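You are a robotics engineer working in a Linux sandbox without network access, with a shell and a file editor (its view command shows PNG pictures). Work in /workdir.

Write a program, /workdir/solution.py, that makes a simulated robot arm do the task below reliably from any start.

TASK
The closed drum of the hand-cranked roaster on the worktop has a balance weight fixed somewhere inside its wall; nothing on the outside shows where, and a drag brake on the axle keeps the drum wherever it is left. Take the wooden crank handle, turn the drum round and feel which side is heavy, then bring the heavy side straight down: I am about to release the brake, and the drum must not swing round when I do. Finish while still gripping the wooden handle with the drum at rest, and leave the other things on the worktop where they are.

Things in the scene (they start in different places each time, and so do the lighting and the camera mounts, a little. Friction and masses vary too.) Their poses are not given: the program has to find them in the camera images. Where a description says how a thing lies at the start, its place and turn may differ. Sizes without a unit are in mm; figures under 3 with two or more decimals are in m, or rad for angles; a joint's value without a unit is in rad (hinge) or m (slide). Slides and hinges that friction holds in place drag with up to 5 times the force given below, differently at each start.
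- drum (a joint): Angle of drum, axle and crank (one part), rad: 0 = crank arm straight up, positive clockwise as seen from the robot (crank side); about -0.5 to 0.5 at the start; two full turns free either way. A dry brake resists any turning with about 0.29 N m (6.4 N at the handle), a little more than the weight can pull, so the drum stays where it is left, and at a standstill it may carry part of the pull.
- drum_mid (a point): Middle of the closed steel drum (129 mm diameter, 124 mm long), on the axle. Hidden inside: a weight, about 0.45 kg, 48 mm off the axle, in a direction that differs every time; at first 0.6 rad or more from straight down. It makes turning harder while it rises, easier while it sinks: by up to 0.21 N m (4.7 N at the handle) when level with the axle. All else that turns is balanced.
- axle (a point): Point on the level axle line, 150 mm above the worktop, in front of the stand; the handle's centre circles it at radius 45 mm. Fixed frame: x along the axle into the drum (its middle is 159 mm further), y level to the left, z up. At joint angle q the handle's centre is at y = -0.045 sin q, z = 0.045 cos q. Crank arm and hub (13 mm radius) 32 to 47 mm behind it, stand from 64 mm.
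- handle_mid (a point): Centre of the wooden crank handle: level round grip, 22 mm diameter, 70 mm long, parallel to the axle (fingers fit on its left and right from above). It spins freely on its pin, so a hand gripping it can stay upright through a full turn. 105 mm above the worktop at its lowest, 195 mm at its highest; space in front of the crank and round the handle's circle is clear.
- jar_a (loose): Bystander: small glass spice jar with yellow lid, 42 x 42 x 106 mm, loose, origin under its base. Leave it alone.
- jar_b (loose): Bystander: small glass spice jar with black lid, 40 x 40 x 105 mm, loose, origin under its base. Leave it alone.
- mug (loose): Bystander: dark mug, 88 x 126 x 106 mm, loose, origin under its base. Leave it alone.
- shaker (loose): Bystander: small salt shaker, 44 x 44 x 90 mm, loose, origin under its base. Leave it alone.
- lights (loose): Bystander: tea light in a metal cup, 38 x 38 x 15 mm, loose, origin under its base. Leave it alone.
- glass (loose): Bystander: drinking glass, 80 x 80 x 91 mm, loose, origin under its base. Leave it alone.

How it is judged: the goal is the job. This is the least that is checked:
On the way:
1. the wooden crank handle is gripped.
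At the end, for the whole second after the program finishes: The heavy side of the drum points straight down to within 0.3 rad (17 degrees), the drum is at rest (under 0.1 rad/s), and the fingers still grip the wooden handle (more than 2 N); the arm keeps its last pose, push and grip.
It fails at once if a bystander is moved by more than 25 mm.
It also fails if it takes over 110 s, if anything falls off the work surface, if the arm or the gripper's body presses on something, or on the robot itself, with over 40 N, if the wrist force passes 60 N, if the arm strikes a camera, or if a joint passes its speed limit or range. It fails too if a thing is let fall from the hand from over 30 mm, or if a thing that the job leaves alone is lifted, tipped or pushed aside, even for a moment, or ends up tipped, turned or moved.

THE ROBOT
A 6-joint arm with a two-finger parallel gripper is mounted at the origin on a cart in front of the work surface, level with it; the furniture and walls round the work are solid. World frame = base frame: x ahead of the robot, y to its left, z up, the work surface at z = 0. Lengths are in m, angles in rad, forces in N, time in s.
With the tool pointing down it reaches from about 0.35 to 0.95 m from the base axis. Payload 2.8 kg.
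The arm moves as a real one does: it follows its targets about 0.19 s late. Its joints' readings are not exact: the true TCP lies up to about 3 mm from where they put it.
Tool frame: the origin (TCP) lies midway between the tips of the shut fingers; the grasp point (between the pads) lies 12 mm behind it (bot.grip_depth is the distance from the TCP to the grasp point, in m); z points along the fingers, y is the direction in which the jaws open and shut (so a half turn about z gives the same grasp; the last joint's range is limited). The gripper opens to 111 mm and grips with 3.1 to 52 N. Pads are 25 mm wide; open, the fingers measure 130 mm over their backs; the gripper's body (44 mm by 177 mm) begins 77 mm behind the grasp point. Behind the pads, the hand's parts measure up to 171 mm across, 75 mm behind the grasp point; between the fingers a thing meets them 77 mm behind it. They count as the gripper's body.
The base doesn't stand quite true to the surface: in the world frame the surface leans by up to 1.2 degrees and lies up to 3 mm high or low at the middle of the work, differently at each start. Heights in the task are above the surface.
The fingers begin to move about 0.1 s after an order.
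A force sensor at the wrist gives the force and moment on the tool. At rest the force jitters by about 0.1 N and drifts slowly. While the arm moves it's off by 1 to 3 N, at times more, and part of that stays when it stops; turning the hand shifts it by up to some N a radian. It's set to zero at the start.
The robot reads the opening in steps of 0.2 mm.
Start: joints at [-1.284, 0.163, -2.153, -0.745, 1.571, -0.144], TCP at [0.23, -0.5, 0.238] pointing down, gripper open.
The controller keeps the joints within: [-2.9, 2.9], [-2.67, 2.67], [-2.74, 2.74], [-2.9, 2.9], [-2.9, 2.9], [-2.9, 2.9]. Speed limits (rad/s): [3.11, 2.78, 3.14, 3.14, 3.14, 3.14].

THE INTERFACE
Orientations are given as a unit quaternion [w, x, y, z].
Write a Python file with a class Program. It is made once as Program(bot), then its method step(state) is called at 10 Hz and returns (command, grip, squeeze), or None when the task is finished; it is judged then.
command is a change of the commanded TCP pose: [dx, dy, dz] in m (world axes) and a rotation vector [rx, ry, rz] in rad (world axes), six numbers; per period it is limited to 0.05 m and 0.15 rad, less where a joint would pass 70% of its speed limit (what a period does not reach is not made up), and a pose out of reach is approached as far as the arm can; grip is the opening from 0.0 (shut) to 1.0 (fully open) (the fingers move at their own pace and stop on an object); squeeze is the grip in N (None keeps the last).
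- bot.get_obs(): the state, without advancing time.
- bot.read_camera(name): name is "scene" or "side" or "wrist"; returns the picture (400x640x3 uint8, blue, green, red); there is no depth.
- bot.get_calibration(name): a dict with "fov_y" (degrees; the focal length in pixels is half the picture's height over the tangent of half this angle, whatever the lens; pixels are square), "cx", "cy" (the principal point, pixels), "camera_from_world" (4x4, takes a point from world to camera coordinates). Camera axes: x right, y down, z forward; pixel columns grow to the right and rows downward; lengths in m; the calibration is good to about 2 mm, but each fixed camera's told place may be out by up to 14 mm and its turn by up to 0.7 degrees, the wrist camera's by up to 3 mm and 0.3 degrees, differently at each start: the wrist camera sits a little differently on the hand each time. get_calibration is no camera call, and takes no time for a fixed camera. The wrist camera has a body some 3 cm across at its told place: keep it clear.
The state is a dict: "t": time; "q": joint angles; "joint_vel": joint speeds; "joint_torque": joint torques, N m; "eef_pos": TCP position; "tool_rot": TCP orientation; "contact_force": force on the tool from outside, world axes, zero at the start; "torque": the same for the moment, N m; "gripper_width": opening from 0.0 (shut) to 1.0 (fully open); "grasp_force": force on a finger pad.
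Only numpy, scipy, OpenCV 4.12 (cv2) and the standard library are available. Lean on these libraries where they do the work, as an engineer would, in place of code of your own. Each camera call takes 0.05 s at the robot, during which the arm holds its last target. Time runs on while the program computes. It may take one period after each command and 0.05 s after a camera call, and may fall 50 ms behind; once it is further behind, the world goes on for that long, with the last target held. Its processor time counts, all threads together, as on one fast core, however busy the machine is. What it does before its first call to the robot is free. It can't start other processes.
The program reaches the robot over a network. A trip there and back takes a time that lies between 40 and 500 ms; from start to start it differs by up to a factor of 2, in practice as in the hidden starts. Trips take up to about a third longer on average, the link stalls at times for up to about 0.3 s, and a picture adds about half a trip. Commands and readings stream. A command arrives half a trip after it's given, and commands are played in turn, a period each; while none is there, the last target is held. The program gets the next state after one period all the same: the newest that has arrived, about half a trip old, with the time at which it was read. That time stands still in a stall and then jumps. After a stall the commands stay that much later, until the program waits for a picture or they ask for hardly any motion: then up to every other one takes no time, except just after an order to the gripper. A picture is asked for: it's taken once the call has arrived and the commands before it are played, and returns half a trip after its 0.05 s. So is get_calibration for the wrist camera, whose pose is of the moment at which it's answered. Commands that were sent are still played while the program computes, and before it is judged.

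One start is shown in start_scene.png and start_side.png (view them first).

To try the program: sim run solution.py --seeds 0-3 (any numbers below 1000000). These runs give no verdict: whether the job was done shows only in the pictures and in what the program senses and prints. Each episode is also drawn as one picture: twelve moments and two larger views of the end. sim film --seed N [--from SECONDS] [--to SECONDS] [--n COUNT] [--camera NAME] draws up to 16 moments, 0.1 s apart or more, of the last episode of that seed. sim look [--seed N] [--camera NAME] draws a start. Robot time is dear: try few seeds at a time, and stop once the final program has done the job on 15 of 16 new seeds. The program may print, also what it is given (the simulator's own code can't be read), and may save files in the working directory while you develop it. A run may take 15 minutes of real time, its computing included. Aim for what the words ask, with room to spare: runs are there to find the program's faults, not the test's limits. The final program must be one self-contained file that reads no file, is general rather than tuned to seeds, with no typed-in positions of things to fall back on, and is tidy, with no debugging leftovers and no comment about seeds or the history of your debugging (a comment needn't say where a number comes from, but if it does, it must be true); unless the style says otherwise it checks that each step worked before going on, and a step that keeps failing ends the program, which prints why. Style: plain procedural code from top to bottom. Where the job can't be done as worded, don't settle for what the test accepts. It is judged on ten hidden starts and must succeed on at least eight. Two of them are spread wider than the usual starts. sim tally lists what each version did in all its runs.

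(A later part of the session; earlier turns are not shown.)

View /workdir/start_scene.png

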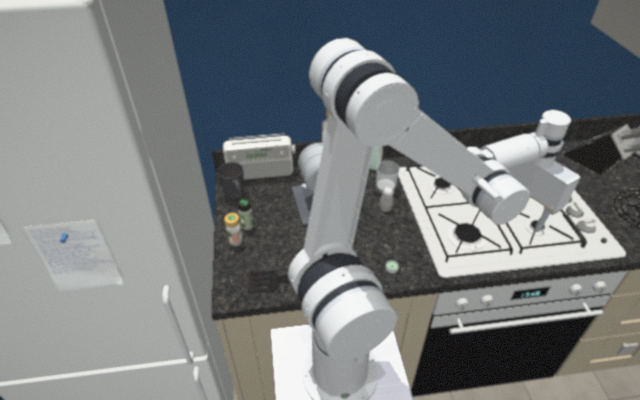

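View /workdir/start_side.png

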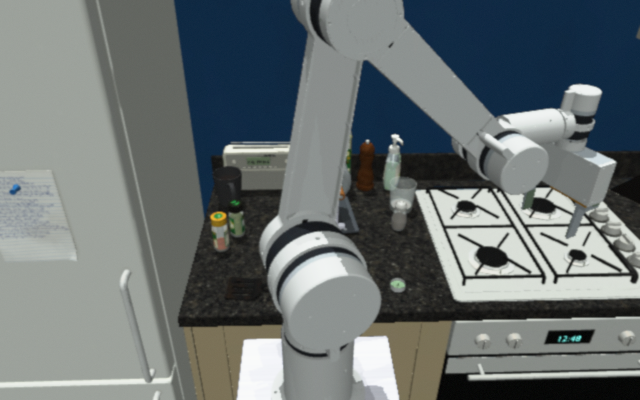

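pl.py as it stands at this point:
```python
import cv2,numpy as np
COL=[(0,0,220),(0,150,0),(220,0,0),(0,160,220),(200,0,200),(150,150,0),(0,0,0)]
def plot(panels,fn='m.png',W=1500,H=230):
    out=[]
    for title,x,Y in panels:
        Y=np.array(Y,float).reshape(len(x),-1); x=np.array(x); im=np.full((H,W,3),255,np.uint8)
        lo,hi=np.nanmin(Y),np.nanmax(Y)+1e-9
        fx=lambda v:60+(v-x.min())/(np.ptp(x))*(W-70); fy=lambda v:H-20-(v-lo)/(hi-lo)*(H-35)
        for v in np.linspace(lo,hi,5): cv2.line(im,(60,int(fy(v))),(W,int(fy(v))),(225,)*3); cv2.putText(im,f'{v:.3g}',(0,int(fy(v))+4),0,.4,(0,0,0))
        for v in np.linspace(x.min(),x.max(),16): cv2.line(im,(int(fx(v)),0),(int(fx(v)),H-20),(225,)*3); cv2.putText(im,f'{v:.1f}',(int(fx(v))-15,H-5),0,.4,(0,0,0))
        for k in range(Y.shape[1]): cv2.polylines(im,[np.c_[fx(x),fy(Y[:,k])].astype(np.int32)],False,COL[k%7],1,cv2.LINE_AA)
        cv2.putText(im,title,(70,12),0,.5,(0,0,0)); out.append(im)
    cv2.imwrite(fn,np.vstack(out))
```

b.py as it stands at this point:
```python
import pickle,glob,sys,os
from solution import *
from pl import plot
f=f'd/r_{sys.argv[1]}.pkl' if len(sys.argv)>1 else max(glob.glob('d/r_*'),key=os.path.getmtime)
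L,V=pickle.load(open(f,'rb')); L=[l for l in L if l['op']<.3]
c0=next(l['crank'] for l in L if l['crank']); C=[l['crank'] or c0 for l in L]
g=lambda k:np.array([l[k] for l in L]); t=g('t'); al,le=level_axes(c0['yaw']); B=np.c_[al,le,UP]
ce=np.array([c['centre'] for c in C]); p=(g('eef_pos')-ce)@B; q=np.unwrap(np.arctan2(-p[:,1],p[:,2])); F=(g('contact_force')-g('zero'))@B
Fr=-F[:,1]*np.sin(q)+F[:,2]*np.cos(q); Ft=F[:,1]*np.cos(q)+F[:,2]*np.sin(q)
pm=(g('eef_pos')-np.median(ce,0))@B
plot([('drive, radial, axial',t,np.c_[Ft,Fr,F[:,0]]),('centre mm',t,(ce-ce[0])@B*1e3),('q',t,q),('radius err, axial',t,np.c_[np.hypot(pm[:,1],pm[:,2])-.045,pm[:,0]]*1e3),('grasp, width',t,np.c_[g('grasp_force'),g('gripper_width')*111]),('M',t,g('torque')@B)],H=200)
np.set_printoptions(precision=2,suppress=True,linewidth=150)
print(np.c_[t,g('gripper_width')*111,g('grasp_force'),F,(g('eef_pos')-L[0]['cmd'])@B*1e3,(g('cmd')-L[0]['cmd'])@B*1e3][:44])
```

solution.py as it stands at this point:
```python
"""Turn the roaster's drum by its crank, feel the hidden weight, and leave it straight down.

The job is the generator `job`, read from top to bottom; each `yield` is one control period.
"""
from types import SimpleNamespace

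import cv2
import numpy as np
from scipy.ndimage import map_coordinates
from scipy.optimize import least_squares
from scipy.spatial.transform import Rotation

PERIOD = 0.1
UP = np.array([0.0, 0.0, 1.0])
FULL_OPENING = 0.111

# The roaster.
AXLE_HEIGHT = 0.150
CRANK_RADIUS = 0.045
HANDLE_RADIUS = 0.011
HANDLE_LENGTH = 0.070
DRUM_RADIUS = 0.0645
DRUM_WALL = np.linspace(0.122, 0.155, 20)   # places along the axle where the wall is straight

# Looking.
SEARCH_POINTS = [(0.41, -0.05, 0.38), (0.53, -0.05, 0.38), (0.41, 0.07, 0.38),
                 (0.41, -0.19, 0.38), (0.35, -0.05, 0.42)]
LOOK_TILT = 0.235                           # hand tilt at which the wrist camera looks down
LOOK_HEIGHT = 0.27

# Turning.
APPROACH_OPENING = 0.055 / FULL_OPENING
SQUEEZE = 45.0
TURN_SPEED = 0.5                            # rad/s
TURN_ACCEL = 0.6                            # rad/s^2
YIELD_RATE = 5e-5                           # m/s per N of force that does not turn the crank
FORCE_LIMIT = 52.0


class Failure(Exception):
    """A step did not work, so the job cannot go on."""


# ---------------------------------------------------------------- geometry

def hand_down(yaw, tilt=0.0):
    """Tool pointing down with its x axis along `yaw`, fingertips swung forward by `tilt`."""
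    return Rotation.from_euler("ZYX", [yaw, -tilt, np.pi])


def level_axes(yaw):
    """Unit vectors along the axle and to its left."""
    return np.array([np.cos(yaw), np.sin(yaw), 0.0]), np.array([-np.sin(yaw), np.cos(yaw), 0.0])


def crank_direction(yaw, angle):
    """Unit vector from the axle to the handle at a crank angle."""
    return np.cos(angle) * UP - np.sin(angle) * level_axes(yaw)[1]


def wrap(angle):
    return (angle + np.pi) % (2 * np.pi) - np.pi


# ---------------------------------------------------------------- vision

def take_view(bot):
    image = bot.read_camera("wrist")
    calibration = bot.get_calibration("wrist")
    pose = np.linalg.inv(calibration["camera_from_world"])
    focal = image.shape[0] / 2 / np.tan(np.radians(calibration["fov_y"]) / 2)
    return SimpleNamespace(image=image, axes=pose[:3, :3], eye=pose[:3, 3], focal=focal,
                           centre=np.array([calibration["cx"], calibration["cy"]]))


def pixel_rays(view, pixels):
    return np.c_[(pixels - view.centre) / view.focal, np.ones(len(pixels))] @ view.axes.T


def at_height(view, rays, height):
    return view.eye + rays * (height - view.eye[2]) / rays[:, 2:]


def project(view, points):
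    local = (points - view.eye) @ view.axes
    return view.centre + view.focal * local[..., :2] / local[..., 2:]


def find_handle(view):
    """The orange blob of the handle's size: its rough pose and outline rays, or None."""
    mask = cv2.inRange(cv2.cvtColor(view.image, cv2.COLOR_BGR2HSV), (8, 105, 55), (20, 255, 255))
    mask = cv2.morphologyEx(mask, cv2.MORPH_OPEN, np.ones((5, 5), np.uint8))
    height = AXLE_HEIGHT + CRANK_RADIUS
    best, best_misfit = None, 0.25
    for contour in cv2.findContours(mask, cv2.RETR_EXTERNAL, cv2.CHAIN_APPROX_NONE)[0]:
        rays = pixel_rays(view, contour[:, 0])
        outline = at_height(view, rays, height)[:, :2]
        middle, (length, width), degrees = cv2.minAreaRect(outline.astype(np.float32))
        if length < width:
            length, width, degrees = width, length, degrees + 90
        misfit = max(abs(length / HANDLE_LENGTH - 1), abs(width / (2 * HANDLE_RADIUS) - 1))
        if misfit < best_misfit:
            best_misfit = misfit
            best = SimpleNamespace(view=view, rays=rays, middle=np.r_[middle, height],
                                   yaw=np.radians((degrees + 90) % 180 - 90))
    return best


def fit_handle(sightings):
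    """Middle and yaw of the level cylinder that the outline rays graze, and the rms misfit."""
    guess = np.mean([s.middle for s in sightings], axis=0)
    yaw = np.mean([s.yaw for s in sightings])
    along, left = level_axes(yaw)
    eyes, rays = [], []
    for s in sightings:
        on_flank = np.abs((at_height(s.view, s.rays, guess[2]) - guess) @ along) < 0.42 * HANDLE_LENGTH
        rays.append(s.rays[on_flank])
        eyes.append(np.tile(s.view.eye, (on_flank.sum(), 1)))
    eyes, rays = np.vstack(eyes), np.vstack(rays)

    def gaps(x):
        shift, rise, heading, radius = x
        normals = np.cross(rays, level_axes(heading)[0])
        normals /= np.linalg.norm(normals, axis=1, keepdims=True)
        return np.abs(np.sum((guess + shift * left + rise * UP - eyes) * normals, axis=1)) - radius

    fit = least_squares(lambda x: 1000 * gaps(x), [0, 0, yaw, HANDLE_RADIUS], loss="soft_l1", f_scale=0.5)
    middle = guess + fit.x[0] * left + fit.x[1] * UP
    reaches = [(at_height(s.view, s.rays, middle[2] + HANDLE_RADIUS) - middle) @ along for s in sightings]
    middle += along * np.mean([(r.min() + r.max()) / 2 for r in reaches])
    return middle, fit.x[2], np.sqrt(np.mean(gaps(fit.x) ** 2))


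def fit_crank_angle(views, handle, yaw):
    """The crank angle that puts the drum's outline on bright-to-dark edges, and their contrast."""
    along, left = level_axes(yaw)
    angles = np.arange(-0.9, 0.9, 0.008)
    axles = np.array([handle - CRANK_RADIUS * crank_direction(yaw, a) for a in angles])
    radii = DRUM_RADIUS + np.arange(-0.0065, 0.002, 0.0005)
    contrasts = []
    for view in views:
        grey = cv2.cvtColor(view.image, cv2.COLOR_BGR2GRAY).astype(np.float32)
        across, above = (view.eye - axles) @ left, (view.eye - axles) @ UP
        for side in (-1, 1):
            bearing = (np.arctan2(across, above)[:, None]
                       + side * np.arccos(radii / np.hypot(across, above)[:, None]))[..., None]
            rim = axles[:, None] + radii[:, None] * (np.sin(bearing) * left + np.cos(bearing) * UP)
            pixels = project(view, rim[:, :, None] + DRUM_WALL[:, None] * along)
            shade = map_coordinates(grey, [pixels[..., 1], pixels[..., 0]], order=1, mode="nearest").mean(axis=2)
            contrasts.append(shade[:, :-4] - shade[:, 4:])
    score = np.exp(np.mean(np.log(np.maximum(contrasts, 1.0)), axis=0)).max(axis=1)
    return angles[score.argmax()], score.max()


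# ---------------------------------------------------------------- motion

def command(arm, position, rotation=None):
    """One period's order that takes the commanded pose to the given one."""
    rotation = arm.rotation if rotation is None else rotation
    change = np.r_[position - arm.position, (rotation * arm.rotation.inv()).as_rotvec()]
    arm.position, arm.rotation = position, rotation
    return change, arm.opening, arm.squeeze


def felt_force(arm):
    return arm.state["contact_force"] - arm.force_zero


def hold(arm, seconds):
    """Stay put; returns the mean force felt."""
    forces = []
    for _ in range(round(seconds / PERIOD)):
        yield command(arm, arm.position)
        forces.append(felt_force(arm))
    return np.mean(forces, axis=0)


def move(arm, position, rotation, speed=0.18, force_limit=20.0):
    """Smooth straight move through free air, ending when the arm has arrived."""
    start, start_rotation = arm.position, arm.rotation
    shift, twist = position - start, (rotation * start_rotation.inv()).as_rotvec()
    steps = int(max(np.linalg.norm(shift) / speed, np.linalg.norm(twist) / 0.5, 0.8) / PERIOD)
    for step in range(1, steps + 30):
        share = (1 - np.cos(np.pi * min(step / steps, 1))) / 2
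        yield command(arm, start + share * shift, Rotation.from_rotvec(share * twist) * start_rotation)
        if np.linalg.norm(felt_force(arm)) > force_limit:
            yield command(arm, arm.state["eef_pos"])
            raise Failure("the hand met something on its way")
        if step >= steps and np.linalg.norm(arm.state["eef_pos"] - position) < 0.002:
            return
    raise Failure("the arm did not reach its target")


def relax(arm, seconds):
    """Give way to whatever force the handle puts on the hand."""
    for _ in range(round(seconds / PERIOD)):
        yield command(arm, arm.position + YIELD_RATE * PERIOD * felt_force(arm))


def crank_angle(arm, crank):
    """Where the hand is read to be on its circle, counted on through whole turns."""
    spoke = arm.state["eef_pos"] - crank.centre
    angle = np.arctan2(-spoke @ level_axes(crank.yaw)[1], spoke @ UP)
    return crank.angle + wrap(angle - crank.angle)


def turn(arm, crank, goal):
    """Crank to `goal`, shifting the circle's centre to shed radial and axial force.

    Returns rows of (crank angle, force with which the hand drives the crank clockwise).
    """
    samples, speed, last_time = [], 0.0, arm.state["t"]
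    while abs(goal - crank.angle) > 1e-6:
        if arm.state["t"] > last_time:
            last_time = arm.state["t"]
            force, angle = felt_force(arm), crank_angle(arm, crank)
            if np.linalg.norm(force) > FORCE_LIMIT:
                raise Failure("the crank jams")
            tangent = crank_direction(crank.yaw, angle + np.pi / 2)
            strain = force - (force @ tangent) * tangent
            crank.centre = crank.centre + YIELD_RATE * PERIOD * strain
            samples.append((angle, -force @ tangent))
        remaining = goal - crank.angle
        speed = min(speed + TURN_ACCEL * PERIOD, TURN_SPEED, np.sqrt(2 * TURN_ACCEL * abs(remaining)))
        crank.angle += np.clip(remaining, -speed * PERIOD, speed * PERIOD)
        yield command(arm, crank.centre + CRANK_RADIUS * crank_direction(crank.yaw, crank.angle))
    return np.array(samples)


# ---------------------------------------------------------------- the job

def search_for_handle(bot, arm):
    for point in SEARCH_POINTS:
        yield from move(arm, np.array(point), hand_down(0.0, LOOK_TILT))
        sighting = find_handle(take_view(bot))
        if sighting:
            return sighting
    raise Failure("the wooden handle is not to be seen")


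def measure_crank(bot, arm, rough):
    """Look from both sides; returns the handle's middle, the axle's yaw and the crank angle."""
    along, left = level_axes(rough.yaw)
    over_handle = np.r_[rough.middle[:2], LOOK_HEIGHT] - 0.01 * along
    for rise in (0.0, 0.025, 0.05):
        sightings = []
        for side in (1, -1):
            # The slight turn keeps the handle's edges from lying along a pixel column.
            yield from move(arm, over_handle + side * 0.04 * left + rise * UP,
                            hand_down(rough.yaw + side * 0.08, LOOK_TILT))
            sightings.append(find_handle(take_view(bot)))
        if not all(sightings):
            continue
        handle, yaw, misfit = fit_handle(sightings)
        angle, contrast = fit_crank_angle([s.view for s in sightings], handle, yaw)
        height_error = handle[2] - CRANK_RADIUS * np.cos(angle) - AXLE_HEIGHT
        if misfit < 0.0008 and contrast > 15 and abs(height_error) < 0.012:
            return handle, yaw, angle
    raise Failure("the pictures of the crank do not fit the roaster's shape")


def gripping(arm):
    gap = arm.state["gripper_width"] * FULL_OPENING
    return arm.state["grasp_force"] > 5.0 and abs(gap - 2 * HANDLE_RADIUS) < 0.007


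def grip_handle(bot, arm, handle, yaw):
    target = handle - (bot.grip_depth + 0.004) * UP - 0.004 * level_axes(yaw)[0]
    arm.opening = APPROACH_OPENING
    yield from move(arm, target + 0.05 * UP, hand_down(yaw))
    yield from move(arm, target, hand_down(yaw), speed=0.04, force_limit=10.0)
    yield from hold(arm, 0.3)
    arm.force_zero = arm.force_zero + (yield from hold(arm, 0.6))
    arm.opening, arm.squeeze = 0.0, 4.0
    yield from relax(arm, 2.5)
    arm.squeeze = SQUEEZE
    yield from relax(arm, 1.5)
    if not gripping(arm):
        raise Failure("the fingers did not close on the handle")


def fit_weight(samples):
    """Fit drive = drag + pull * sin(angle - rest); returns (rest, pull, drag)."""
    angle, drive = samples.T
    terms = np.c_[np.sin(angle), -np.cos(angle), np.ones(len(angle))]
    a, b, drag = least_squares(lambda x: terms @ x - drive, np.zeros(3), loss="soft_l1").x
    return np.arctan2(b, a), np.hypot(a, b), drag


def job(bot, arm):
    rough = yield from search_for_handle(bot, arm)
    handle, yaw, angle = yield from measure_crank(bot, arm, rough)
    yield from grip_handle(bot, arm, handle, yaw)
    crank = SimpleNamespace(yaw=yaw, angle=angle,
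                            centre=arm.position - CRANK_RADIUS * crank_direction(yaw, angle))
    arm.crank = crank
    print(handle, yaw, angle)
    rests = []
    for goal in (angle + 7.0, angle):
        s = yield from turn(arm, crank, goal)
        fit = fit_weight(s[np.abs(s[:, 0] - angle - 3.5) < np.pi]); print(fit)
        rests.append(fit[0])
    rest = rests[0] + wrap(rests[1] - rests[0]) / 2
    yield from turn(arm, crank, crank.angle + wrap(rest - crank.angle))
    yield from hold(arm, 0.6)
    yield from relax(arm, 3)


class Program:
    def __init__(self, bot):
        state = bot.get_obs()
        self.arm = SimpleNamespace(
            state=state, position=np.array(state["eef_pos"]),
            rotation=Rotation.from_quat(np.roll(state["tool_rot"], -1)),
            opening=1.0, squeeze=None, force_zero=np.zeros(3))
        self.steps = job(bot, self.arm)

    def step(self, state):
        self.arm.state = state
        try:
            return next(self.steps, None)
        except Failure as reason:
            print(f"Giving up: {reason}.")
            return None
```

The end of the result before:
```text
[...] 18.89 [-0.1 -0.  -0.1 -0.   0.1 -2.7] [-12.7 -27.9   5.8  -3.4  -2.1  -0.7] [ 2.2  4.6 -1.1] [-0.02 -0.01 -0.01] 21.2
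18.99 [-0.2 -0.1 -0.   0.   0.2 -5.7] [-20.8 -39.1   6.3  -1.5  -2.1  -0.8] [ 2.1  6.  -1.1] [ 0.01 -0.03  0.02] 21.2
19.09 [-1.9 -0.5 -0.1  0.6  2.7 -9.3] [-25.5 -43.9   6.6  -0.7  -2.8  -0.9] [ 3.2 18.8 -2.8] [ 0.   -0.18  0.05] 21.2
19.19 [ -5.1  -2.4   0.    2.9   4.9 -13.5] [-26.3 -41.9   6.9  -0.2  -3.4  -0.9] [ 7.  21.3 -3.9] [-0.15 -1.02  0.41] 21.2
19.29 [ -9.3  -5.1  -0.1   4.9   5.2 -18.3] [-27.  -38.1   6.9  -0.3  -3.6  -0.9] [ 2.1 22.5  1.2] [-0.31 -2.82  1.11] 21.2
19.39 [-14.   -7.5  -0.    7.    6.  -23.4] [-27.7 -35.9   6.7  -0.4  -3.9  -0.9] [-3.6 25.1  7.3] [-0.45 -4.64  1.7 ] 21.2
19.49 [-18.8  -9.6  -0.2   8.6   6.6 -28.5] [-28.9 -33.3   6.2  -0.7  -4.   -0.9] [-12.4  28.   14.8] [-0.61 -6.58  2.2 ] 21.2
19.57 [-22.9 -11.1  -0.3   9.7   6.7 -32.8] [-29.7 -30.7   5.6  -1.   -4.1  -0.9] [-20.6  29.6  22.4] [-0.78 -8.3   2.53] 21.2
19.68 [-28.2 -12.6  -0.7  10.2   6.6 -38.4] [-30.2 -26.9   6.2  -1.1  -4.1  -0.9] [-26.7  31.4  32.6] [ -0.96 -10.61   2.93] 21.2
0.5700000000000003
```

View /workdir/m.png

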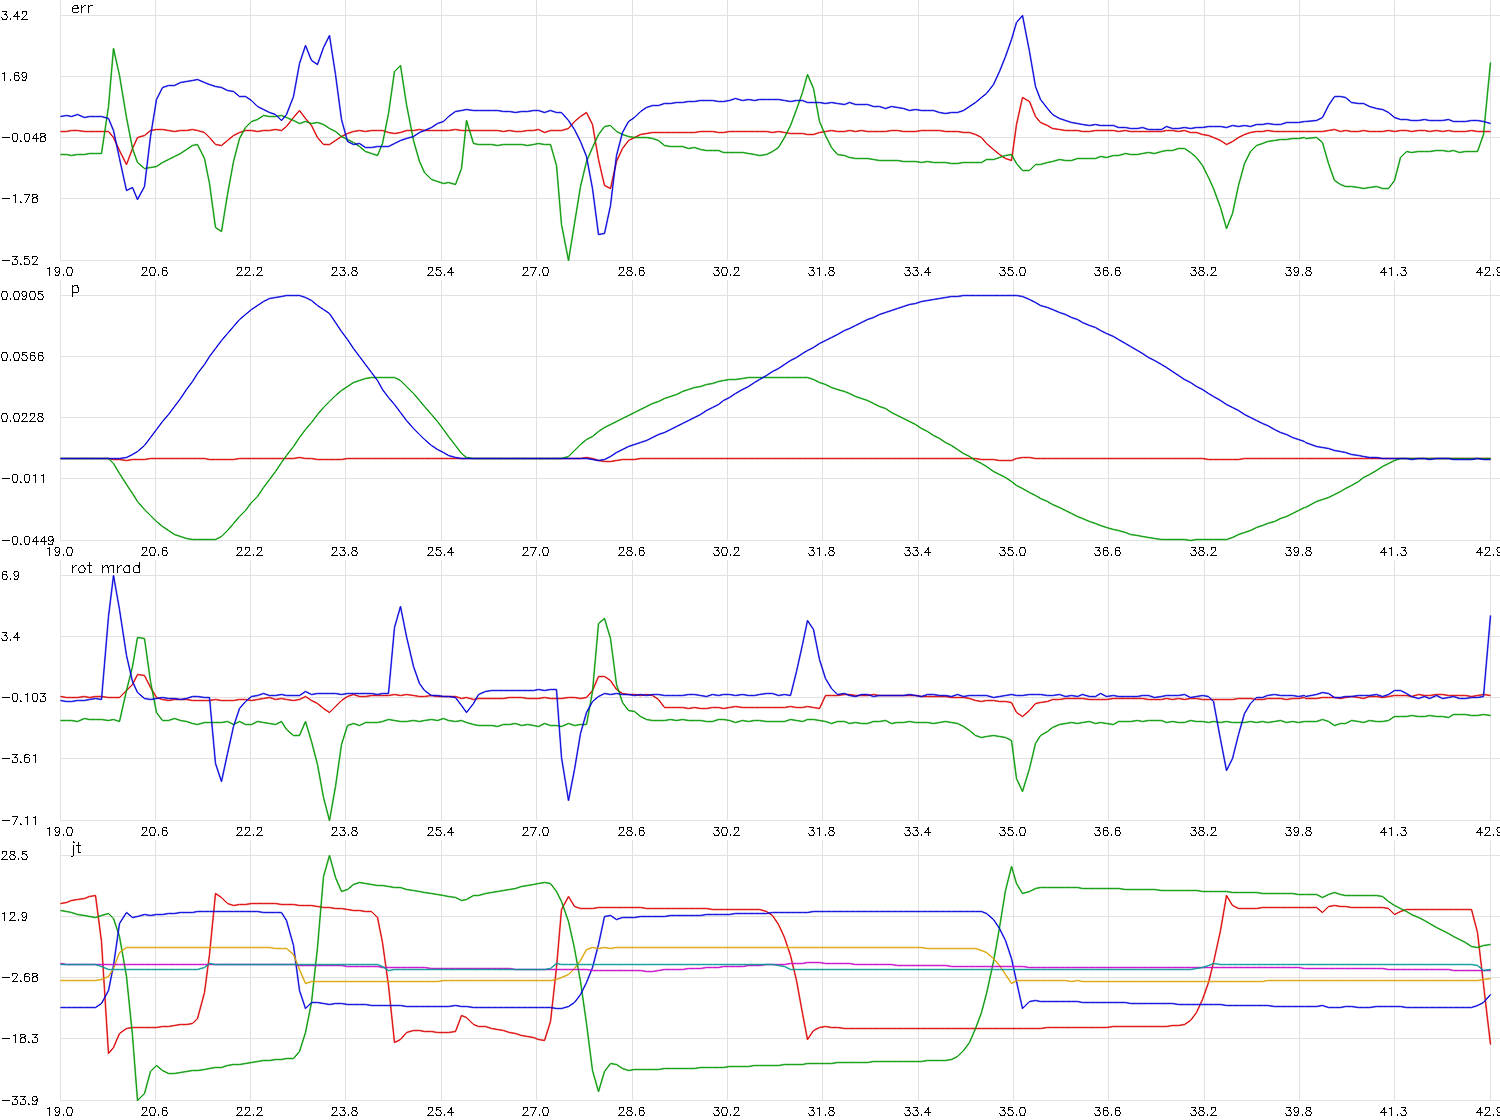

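```bash
cd /workdir; python3 - <<'E'
s=open('solution.py').read()
s=s.replace("SQUEEZE = 45.0","SQUEEZE = 8.0").replace("TURN_SPEED = 0.5 ","TURN_SPEED = 0.3 ")
s=s.replace("        yield command(arm, crank.centre +","        arm.squeeze = 8 + 14 * np.sin(crank.angle) ** 2 + min(8,max(0,arm.state['gripper_width']*111-22.5)*2)\n        yield command(arm, crank.centre +")
open('dev.py','w').write(s+open('tail.txt').read())
E
sed -i '$d' b.py; sim run dev.py --seeds 5; python3 b.py
```

View /workdir/m.png

```text
seed 5: ran (59.2 s)
  peaks (forces smoothed over 0.04 s; joint_speed as a share of its limit): {'wrist_N': 54.95, 'joint_speed': 0.32}
  printed:
    [4.41694121e-01 3.56047672e-05 1.86177131e-01] -0.12963198809485527 -0.4359999999999996
    (np.float64(-2.632647422523994), np.float64(4.961888734049787), np.float64(17.696060326787244))
    Giving up: the crank jams.
    d/r_49870.pkl
seed 5 drawn, picture: /workdir/pics/film_12_5.png
1 run
```

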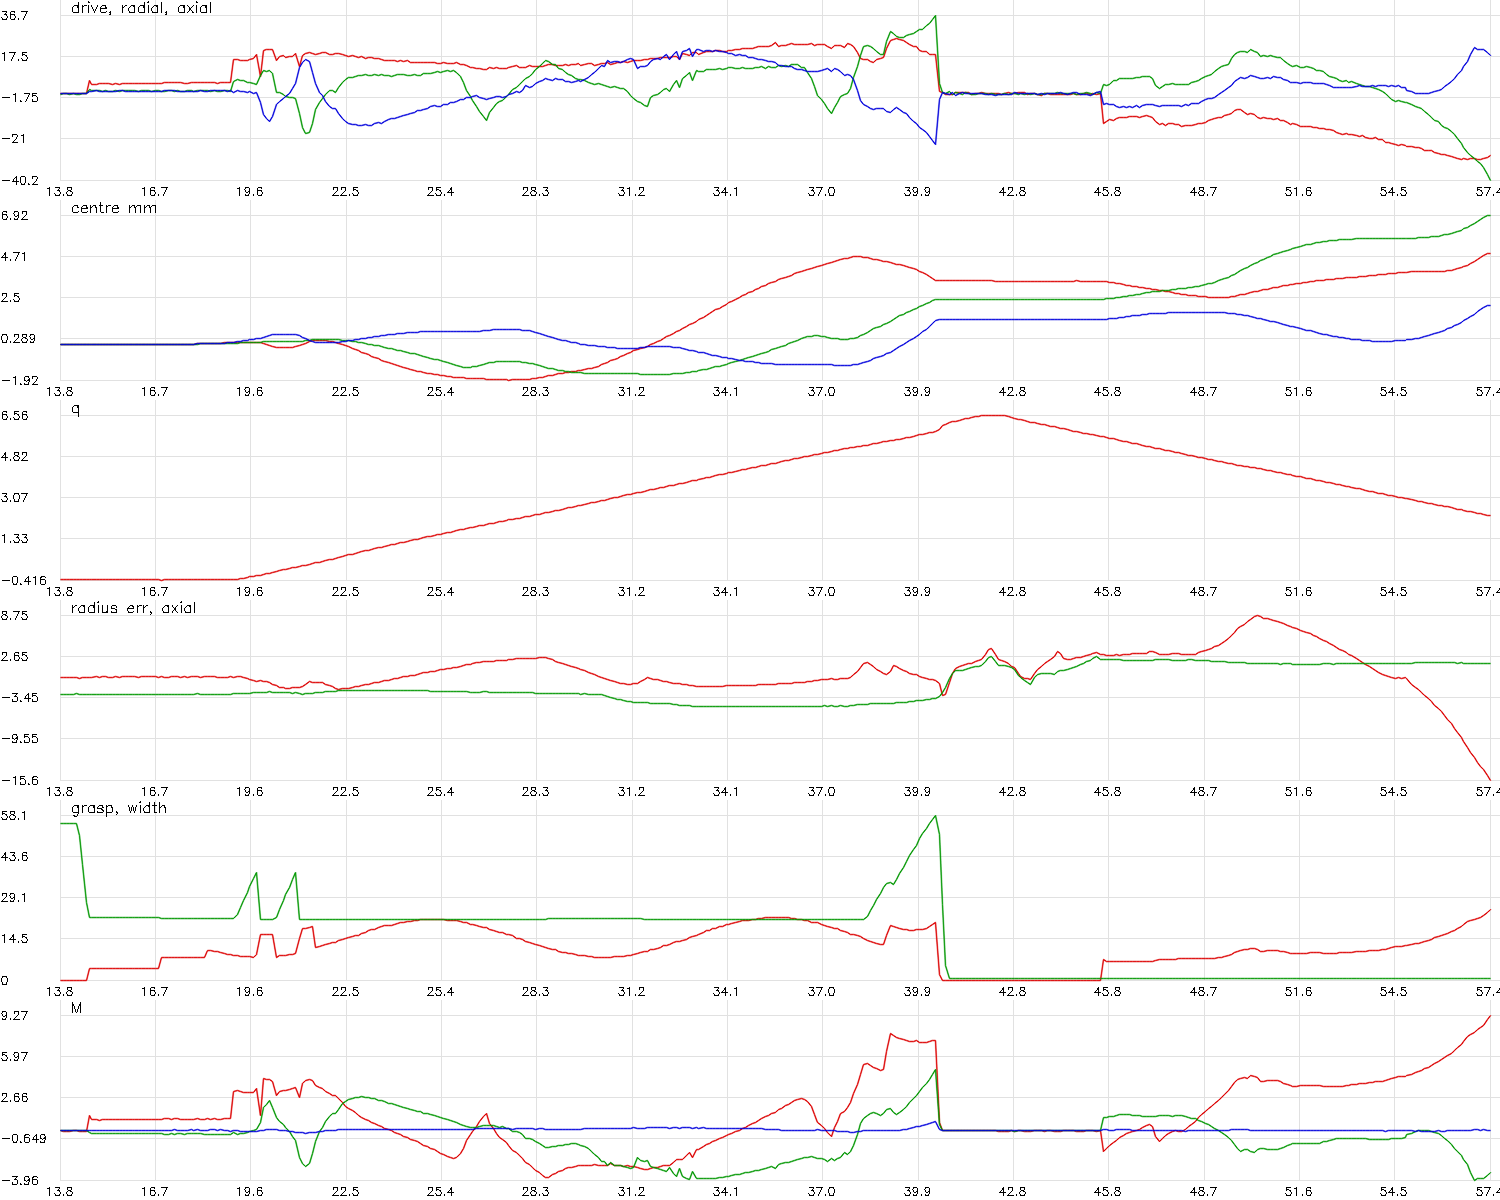

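```bash
cd /workdir; cp d/r_49870.pkl d/exp2.pkl; cat > k2.py <<'E'
import pickle,glob,numpy as np,sys
from pl import plot
np.set_printoptions(precision=3,suppress=True,linewidth=170)
def ik(P):
    r=np.sqrt(P[:,0]**2+P[:,1]**2-.0791**2); q1=np.arctan2(P[:,1],P[:,0])-np.arctan2(.0791,r)
    r=r-.2192; z=P[:,2]+.2319-.2974; a,b=.4161,.3506
    el=np.arccos((r*r+z*z-a*a-b*b)/(2*a*b)); q2=np.arctan2(r,z)-np.arctan2(b*np.sin(el),a+b*np.cos(el))
    return np.c_[q1,q2,-el,np.pi/2-q2-el,0*r+np.pi/2]
if __name__=='__main__':
  L=pickle.load(open(sys.argv[1],'rb'))[0]; L=[l for l in L if l['op']<.3]
  g=lambda k:np.array([l[k] for l in L]); t=g('t'); qc=ik(g('cmd')); q=g('q'); jt=g('joint_torque')
  tc=np.arange(len(t))*.1; tc+=np.median(t-tc)
  for a in range(20,int(t[-1])-3,4):
    m=(t>a)&(t<a+4); print(a,min(np.arange(.3,1.2,.01),key=lambda d:np.abs(q[:,5]-q[0,5]-np.interp(t-d,tc,qc[:,0]-qc[0,0]))[m].mean()))
  d=float(sys.argv[2]); e=np.array([np.interp(t-d,tc,qc[:,k]) for k in range(5)]).T-q[:,:5]
  plot([(f'J{k+1} err mrad, torque, vel',t,np.c_[e[:,k]*1e3,jt[:,k]-jt[:,k].mean(),g('joint_vel')[:,k]*200]) for k in range(5)]+[('F',t,g('contact_force'))],H=220)
E
python3 k2.py d/exp2.pkl 0.68
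```

View /workdir/m.png

```text
20 0.9100000000000006
24 0.8000000000000005
28 0.7900000000000005
32 0.8000000000000005
36 0.9200000000000006
40 0.7800000000000005
44 0.7700000000000005
48 0.9600000000000006
52 0.9000000000000006
```

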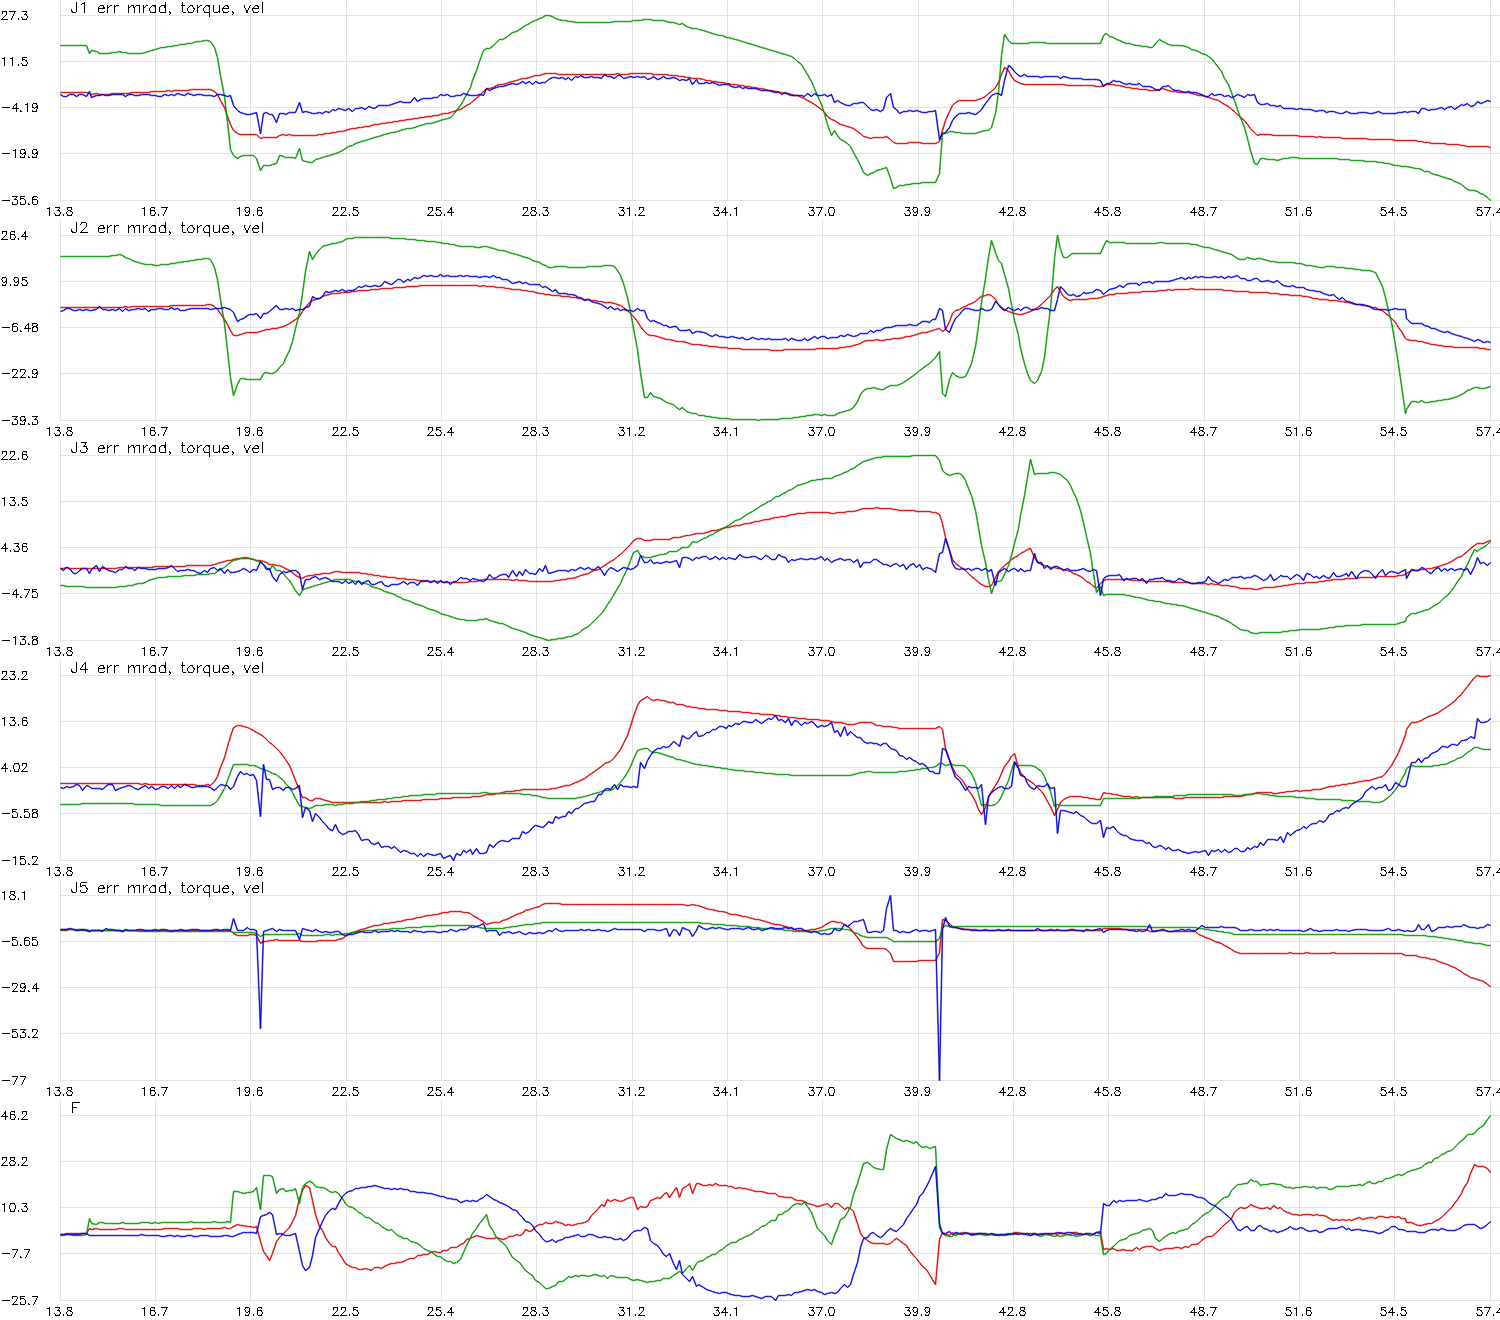

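```bash
cd /workdir; cat > k3.py <<'E'
from k2 import *
from scipy.spatial.transform import Rotation as R
L=pickle.load(open(sys.argv[1],'rb'))[0]; L=[l for l in L if l['op']<.3]
g=lambda k:np.array([l[k] for l in L]); t=g('t'); qc=ik(g('cmd')); q=g('q'); jt=g('joint_torque'); v=g('joint_vel')
tc=np.arange(len(t))*.1; tc+=np.median(t-tc)
def fk(q):
    a2=q[1];a3=a2-q[2];a4=a3+q[3]
    r=.4161*np.sin(a2)+.3506*np.sin(a3)+.2192*np.sin(a4); z=.2974+.4161*np.cos(a2)+.3506*np.cos(a3)+.2192*np.cos(a4)
    Ro=R.from_euler('ZYX',[q[0],a4-np.pi/2,S5*(q[4]-np.pi/2)])*R.from_euler('ZX',[-q[5],np.pi])
    return R.from_euler('z',q[0]).apply([r,.0791,z])+Ro.apply([0,0,.2319]),Ro
for S5 in (-1,1):
    p,Ro=fk(q[-1]); print(S5,(p-L[-1]['eef_pos'])*1e3,(Ro*R.from_quat(np.roll(L[-1]['tool_rot'],-1)).inv()).as_rotvec()*1e3)
def gp(q): p,Ro=fk(q); return p-Ro.apply([0,0,.0155])
J=np.array([[(gp(x+d)-gp(x))/1e-5 for d in np.eye(6)*1e-5] for x in q]); ext=np.einsum('njk,nk->nj',J,g('contact_force')-g('zero'))
a2=q[:,1];a3=a2-q[:,2]
G=[[],[np.sin(a2),np.sin(a3)],[np.sin(a3)],[],[]]
for k in range(5):
    m=(t>22)&(t<38); best=[]
    for d in np.arange(.55,.95,.01):
        e=np.interp(t-d,tc,qc[:,k])-q[:,k]; A=np.array([e,v[:,k],*G[k],1+0*t]).T
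        x=np.linalg.lstsq(A[m],jt[m,k],rcond=None)[0]; best.append(((A@x-jt[:,k])[m].std(),d,x))
    print(k+1,min(best,key=lambda b:b[0]))
    m&=abs(v[:,k])>.006; A=np.array([np.sign(v[:,k]),v[:,k],ext[:,k],*G[k],1+0*t]).T
    x=np.linalg.lstsq(A[m],jt[m,k],rcond=None)[0]; print('   fric',x,(A@x-jt[:,k])[m].std())
print(J[50].T)
for i in range(0,70,3): print(round(t[i],1),(np.array([np.interp(t[i]-.78,tc,qc[:,k]) for k in range(5)])-q[i,:5])*1e3,jt[i])
E
python3 k3.py d/exp2.pkl; python3 -c "import mujoco"; which gcc
```

```text
-1 [ -3.728 -12.877  -0.096] [-55.369  16.047  -0.183]
1 [-0.007 -0.039 -0.096] [ 0.  0. -0.]
1 (np.float64(0.4354396718925284), np.float64(0.7200000000000002), array([3191.235, -191.201,    9.281]))
   fric [14.795 25.259 -1.003 -0.34 ] 0.2841968165538858
2 (np.float64(0.5249736419352254), np.float64(0.7200000000000002), array([4884.628, -228.354,   61.911,   64.794,  -40.06 ]))
   fric [ 22.623  24.485  -0.874 -95.014 -62.959  23.616] 0.2960117215211833
3 (np.float64(0.1719874724846736), np.float64(0.7700000000000002), array([2349.276,  -53.221,   12.171,   -4.876]))
   fric [10.226 22.462 -1.101 13.703  5.437] 0.29973938617246215
4 (np.float64(0.1242515839168029), np.float64(0.7600000000000002), array([744.324,  -3.032,  -8.84 ]))
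   fric [ 4.135  0.094 -0.918 -4.249] 0.0959537284846986
5 (np.float64(0.05859162592534749), np.float64(0.55), array([344.551,   7.878,  -1.815]))
   fric [  1.22  -27.466  -0.952   0.087] 0.3306908064747069
[[-0.    -0.109  0.516 -0.213  0.039  0.   ]
 [ 0.438  0.02  -0.094  0.039  0.213  0.   ]
 [-0.    -0.431  0.386 -0.219  0.     0.   ]]
13.8 [0.89  0.573 0.272 0.722 0.13 ] [14.232  5.379  1.512 -8.406 -1.017  0.72 ]
14.1 [0.939 0.574 0.249 0.704 0.171] [14.187  5.382  1.412 -8.348 -1.028  0.707]
14.4 [0.89  0.535 0.305 0.685 0.137] [14.129  5.389  1.317 -8.283 -1.049  0.716]
14.7 [ 0.527  0.556  0.279  0.769 -0.443] [11.563  5.429  1.219 -8.236 -1.109  0.709]
15.0 [ 0.384  0.526  0.292  0.717 -0.322] [11.385  5.5    1.142 -8.219 -1.228  0.717]
15.3 [ 0.338  0.604  0.289  0.674 -0.26 ] [11.454  5.589  1.167 -8.219 -1.228  0.722]
15.6 [ 0.48   0.643  0.315  0.664 -0.289] [12.017  6.038  1.308 -8.241 -1.228  0.784]
15.9 [ 0.644  0.775  0.334  0.64  -0.334] [11.514  4.615  1.507 -8.257 -1.416  0.664]
16.2 [ 0.819  0.816  0.422  0.619 -0.268] [11.425  3.32   1.869 -8.296 -1.634  0.69 ]
16.5 [ 0.988  0.969  0.491  0.571 -0.277] [11.99   2.537  2.447 -8.372 -1.855  0.733]
16.8 [ 1.175  1.023  0.58   0.52  -0.319] [13.159  2.328  3.128 -8.476 -2.074  0.805]
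17.1 [ 1.419  1.112  0.642  0.527 -0.301] [13.736  2.738  3.274 -8.499 -2.075  0.881]
17.4 [ 1.519  1.215  0.635  0.532 -0.318] [14.251  3.17   3.393 -8.529 -2.08   0.697]
17.7 [ 1.66   1.276  0.73   0.444 -0.293] [14.824  3.702  3.531 -8.569 -2.08   0.766]
18.0 [ 1.869  1.457  0.717  0.391 -0.298] [15.375  4.224  3.668 -8.6   -2.081  0.836]
18.3 [ 1.995  1.513  0.856  0.404 -0.327] [15.954  4.764  3.801 -8.644 -2.079  0.909]
18.6 [ 1.479  0.995  0.986  0.991 -0.331] [10.082 -2.655  4.276 -7.603 -2.083  0.467]
18.9 [-4.153 -3.508  1.561  6.041 -0.347] [-12.059 -28.097   5.651  -3.399  -2.075  -0.736]
19.2 [-10.056  -7.772   2.024  10.92   -2.531] [-24.237 -39.906   6.722  -0.101  -2.54   -0.773]
19.5 [-10.256  -7.229   2.202  11.146  -2.452] [-23.265 -38.217   7.016  -0.151  -2.539  -0.755]
19.8 [-10.442  -7.315   2.007  10.652  -2.905] [-24.166 -38.448   6.481  -0.509  -2.667  -0.743]
20.1 [-11.403  -6.914   1.657   9.831  -5.544] [-26.695 -35.897   5.117  -1.248  -3.6    -0.68 ]
20.4 [-11.126  -6.925   1.294   8.578  -4.942] [-25.776 -35.44    4.598  -2.231  -3.602  -0.683]
20.7 [-10.469  -6.208   0.874   6.635  -5.169] [-23.821 -30.905   3.385  -3.961  -3.592  -0.722]
which: no gcc in (/usr/local/sbin:/usr/local/bin:/usr/sbin:/usr/bin:/sbin:/bin)
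```

```bash
cd /workdir; python3 - <<'E'
s=open('solution.py').read()
def between(a,b,new):
    global s
    i,j=s.index(a),s.index(b); s=s[:i]+new+s[j:]
between("# Turning.","class Failure",'''# The arm, as identified from its readings. In contact each joint is a spring with dry friction.
UPPER_ARM, FOREARM, WRIST_LINK = 0.4161, 0.3506, 0.2192
WRIST_OFFSET, TOOL_LENGTH = 0.0791, 0.2319
JOINT_STIFFNESS = np.array([3190.0, 4900.0, 2350.0, 745.0, 345.0, 345.0])   # N m/rad
JOINT_FRICTION = np.array([14.3, 21.0, 10.0, 4.0, 0.0, 0.0])                # N m to compensate

# Gripping and turning.
APPROACH_OPENING = 0.055 / FULL_OPENING
PAD_FRICTION = 0.7                          # assumed on the low side
SQUEEZE_MARGIN = 6.0                        # N
HOLD_SQUEEZE = 25.0                         # N
TURN_SPEED = 0.28                           # rad/s
TURN_ACCEL, TURN_BRAKING = 0.045, 0.2       # rad/s^2
GIVE_RATE = 0.5                             # share of an unwanted force that is shed per second
FORCE_LIMIT = 55.0                          # N


''')
between("def wrap(","def wrap(",'''def jacobian(joints):
    """TCP velocity and spin (rows) per joint speed (columns)."""
    frame, point, pivots, axes = Rotation.identity(), np.zeros(3), [], []
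    chain = [((0, 0, 1), (0, 0, 0)), ((0, 1, 0), (0, 0, UPPER_ARM)), ((0, -1, 0), (0, 0, FOREARM)),
             ((0, 1, 0), (0, WRIST_OFFSET, WRIST_LINK)), ((0, 0, 1), (0, -TOOL_LENGTH, 0)),
             ((0, -1, 0), (0, 0, 0))]
    for angle, (axis, link) in zip(joints, chain):
        pivots.append(point)
        axes.append(frame.apply(axis))
        frame = frame * Rotation.from_rotvec(angle * np.array(axis))
        point = point + frame.apply(link)
    return np.c_[np.cross(axes, point - np.array(pivots)), axes].T


''')
between("def relax(","# ---------------------------------------------------------------- the job",'''def gripping(arm):
    gap = arm.state["gripper_width"] * FULL_OPENING
    return arm.state["grasp_force"] > 3.0 and abs(gap - 2 * HANDLE_RADIUS) < 0.004


def angle_about(centre, yaw, positions):
    """Crank angle of hand positions that circle `centre`."""
    spokes = positions - centre
    return np.arctan2(-spokes @ level_axes(yaw)[1], spokes @ UP)


def crank_command(arm, crank):
    """Order for the planned crank angle, led by what the joints lose to friction and load."""
    jac = jacobian(arm.state["q"])
    spoke = crank_direction(crank.yaw, crank.angle)
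    tangent = crank_direction(crank.yaw, crank.angle + np.pi / 2)
    rates, quadrature = (np.linalg.inv(jac)[:, :3] @ np.c_[tangent, spoke]).T
    senses = np.clip(rates / (0.06 * np.hypot(rates, quadrature) + 1e-6), -1, 1)
    torques = (crank.sense * senses * JOINT_FRICTION - crank.preload
               + jac[:3].T @ (crank.drive * tangent + crank.give))
    lead = jac @ (torques / JOINT_STIFFNESS)
    return command(arm, crank.centre + CRANK_RADIUS * spoke + lead[:3],
                   Rotation.from_rotvec(lead[3:]) * hand_down(crank.yaw))


def turn(arm, crank, goal):
    """Crank to the angle `goal`; returns the hand's positions and the forces felt on the way.

    The arm is very stiff along the crank at the top and bottom of the circle. The grip is therefore
    only a little firmer than the drag needs, so that there the handle can slip up or down the pads.
    """
    sense = np.sign(goal - crank.angle)
    positions, forces, speed, last_time = [], [], 0.0, -1.0
    load = crank.peak_load
    while abs(goal - crank.angle) > 1e-6:
        if arm.state["t"] > last_time:
            last_time, position, force = arm.state["t"], arm.state["eef_pos"], felt_force(arm)
            if np.linalg.norm(force) > FORCE_LIMIT:
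                raise Failure("the crank jams")
            if arm.state["gripper_width"] * FULL_OPENING < HANDLE_RADIUS:
                raise Failure("the handle slipped out of the fingers")
            positions.append(position)
            forces.append(force)
            tangent = crank_direction(crank.yaw, angle_about(crank.centre, crank.yaw, position) + np.pi / 2)
            drive = -force @ tangent
            crank.drive += 0.3 * (sense * max(sense * drive, 0.0) - crank.drive)
            crank.give = crank.give + GIVE_RATE * PERIOD * (force + drive * tangent)
            load = max(abs(drive), load - 3.0 * PERIOD)
        remaining = abs(goal - crank.angle)
        speed = min(speed + TURN_ACCEL * PERIOD, TURN_SPEED, np.sqrt(2 * TURN_BRAKING * remaining))
        crank.angle += sense * min(remaining, speed * PERIOD)
        crank.sense += np.clip(sense - crank.sense, -0.25, 0.25)
        share = abs(np.cos(crank.angle)) + abs(np.sin(crank.angle)) / PAD_FRICTION
        arm.squeeze = load * share / 2 + SQUEEZE_MARGIN
        yield crank_command(arm, crank)
    return np.array(positions), np.array(forces)


def ease_off(arm, crank):
    """Let the arm catch up, then stop pushing on the handle."""
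    yield from hold(arm, 0.5)
    for step in range(30):
        crank.sense *= 0.7
        crank.drive *= 0.7
        if step >= 12:
            crank.give = crank.give + GIVE_RATE * PERIOD * felt_force(arm)
        yield crank_command(arm, crank)


''')
i=s.rindex("def gripping(");j=s.index("class Program")
s=s[:i]+'''def grip_handle(bot, arm, handle, yaw, angle):
    """Come down on the handle, zero the force and close gently; returns the cranking state."""
    target = handle - (bot.grip_depth + 0.004) * UP - 0.004 * level_axes(yaw)[0]
    arm.opening = APPROACH_OPENING
    yield from move(arm, target + 0.05 * UP, hand_down(yaw))
    yield from move(arm, target, hand_down(yaw), speed=0.04, force_limit=10.0)
    yield from hold(arm, 0.4)
    arm.force_zero = arm.force_zero + (yield from hold(arm, 0.8))
    arm.opening, arm.squeeze = 0.0, 4.0
    yield from hold(arm, 0.6)
    arm.squeeze = 15.0
    for _ in range(3):
        yield from hold(arm, 0.9)
        if gripping(arm):
            break
    else:
        raise Failure("the fingers did not close on the handle")
    # The servos still carry the friction of the descent; the base joint's share is read directly.
    preload = JOINT_FRICTION * np.sign(np.linalg.solve(jacobian(arm.state["q"]), np.r_[-UP, 0, 0, 0]))
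    preload[0] = arm.state["joint_torque"][0]
    return SimpleNamespace(
        yaw=yaw, angle=angle, preload=preload,
        centre=target - CRANK_RADIUS * crank_direction(yaw, angle),
        sense=0.0,              # way of turning, -1 to 1
        drive=0.0,              # smoothed force that turns the crank clockwise
        give=np.zeros(3),       # force correction learnt from strain on the crank
        peak_load=36.0)         # most drive that turning may take


def fit_weight(crank, positions, forces):
    """Fit drive = drag + pull * sin(angle - rest) over a turn; at `rest` the weight is lowest."""
    plane = np.array([level_axes(crank.yaw)[1], UP])
    spokes = (positions - crank.centre) @ plane.T
    shift = least_squares(lambda c: 1000 * (np.linalg.norm(spokes - c, axis=1) - CRANK_RADIUS), [0, 0]).x
    centre = crank.centre + shift @ plane
    angles = np.unwrap(angle_about(centre, crank.yaw, positions))
    drives = np.array([-f @ crank_direction(crank.yaw, a + np.pi / 2) for f, a in zip(forces, angles)])
    moving = np.abs(angles - angles[0]) > 0.15
    terms = np.c_[np.sin(angles), -np.cos(angles), np.ones(len(angles))]
    fit = least_squares(lambda x: (terms @ x - drives)[moving], np.zeros(3), loss="soft_l1")
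    return SimpleNamespace(centre=centre, rest=np.arctan2(fit.x[1], fit.x[0]), pull=np.hypot(*fit.x[:2]),
                           drag=abs(fit.x[2]), scatter=np.mean(np.abs(fit.fun)))


def feel_weight(arm, crank):
    """One full turn, starting downhill; if its forces are unclear, another one back."""
    sense = 1.0 if crank.angle > 0 else -1.0
    for way in (sense, -sense):
        positions, forces = yield from turn(arm, crank, crank.angle + way * (2 * np.pi + 0.35))
        weight = fit_weight(crank, positions, forces)
        crank.peak_load = weight.drag + weight.pull + 6.0
        yield from ease_off(arm, crank)
        if weight.pull > max(1.5, 3 * weight.scatter):
            return weight
    raise Failure("no clear heavy side could be felt")


def lower_weight(arm, crank, weight):
    """Turn the short way until the weight is straight down; returns the angle left over."""
    def angle_to_go():
        return wrap(weight.rest - angle_about(weight.centre, crank.yaw, arm.state["eef_pos"]))

    for tolerance in (0.03, 0.08, 0.12):
        if abs(angle_to_go()) < tolerance:
            break
        yield from turn(arm, crank, crank.angle + angle_to_go())
        yield from ease_off(arm, crank)
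    arm.squeeze = HOLD_SQUEEZE
    yield from hold(arm, 1.2)
    if not gripping(arm):
        raise Failure("the handle is no longer in the fingers")
    if abs(angle_to_go()) > 0.15:
        raise Failure("the crank does not settle with the weight down")
    return angle_to_go()


def job(bot, arm):
    rough = yield from search_for_handle(bot, arm)
    handle, yaw, angle = yield from measure_crank(bot, arm, rough)
    crank = yield from grip_handle(bot, arm, handle, yaw, angle)
    weight = yield from feel_weight(arm, crank)
    left_over = yield from lower_weight(arm, crank, weight)
    print(f"Heavy side down at crank angle {weight.rest:.2f} rad, reached within {abs(left_over):.2f} rad "
          f"(pull {weight.pull:.1f} N, drag {weight.drag:.1f} N, scatter {weight.scatter:.1f} N).")


'''+s[j:]
open('solution.py','w').write(s)
b=open('b.py').read().replace("('centre mm',t,(ce-ce[0])@B*1e3)","('give',t,np.array([c['give'] for c in C])@B)")
open('b.py','w').write(b)
E
python3 -c "
from solution import *
import pickle
np.set_printoptions(precision=3,suppress=True)
L=[l for l in pickle.load(open('d/exp2.pkl','rb'))[0] if l['op']<.3]; print(jacobian(L[50]['q']))" && cat solution.py tail.txt > dev.py
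```

```text
[[-0.    -0.124  0.531 -0.228  0.042  0.   ]
 [ 0.438  0.023 -0.097  0.042  0.228 -0.   ]
 [ 0.    -0.431  0.386 -0.219  0.     0.   ]
 [ 0.     0.18  -0.18   0.18   0.984  0.001]
 [ 0.     0.984 -0.984  0.984 -0.18   0.   ]
 [ 1.     0.     0.     0.     0.001 -1.   ]]
```

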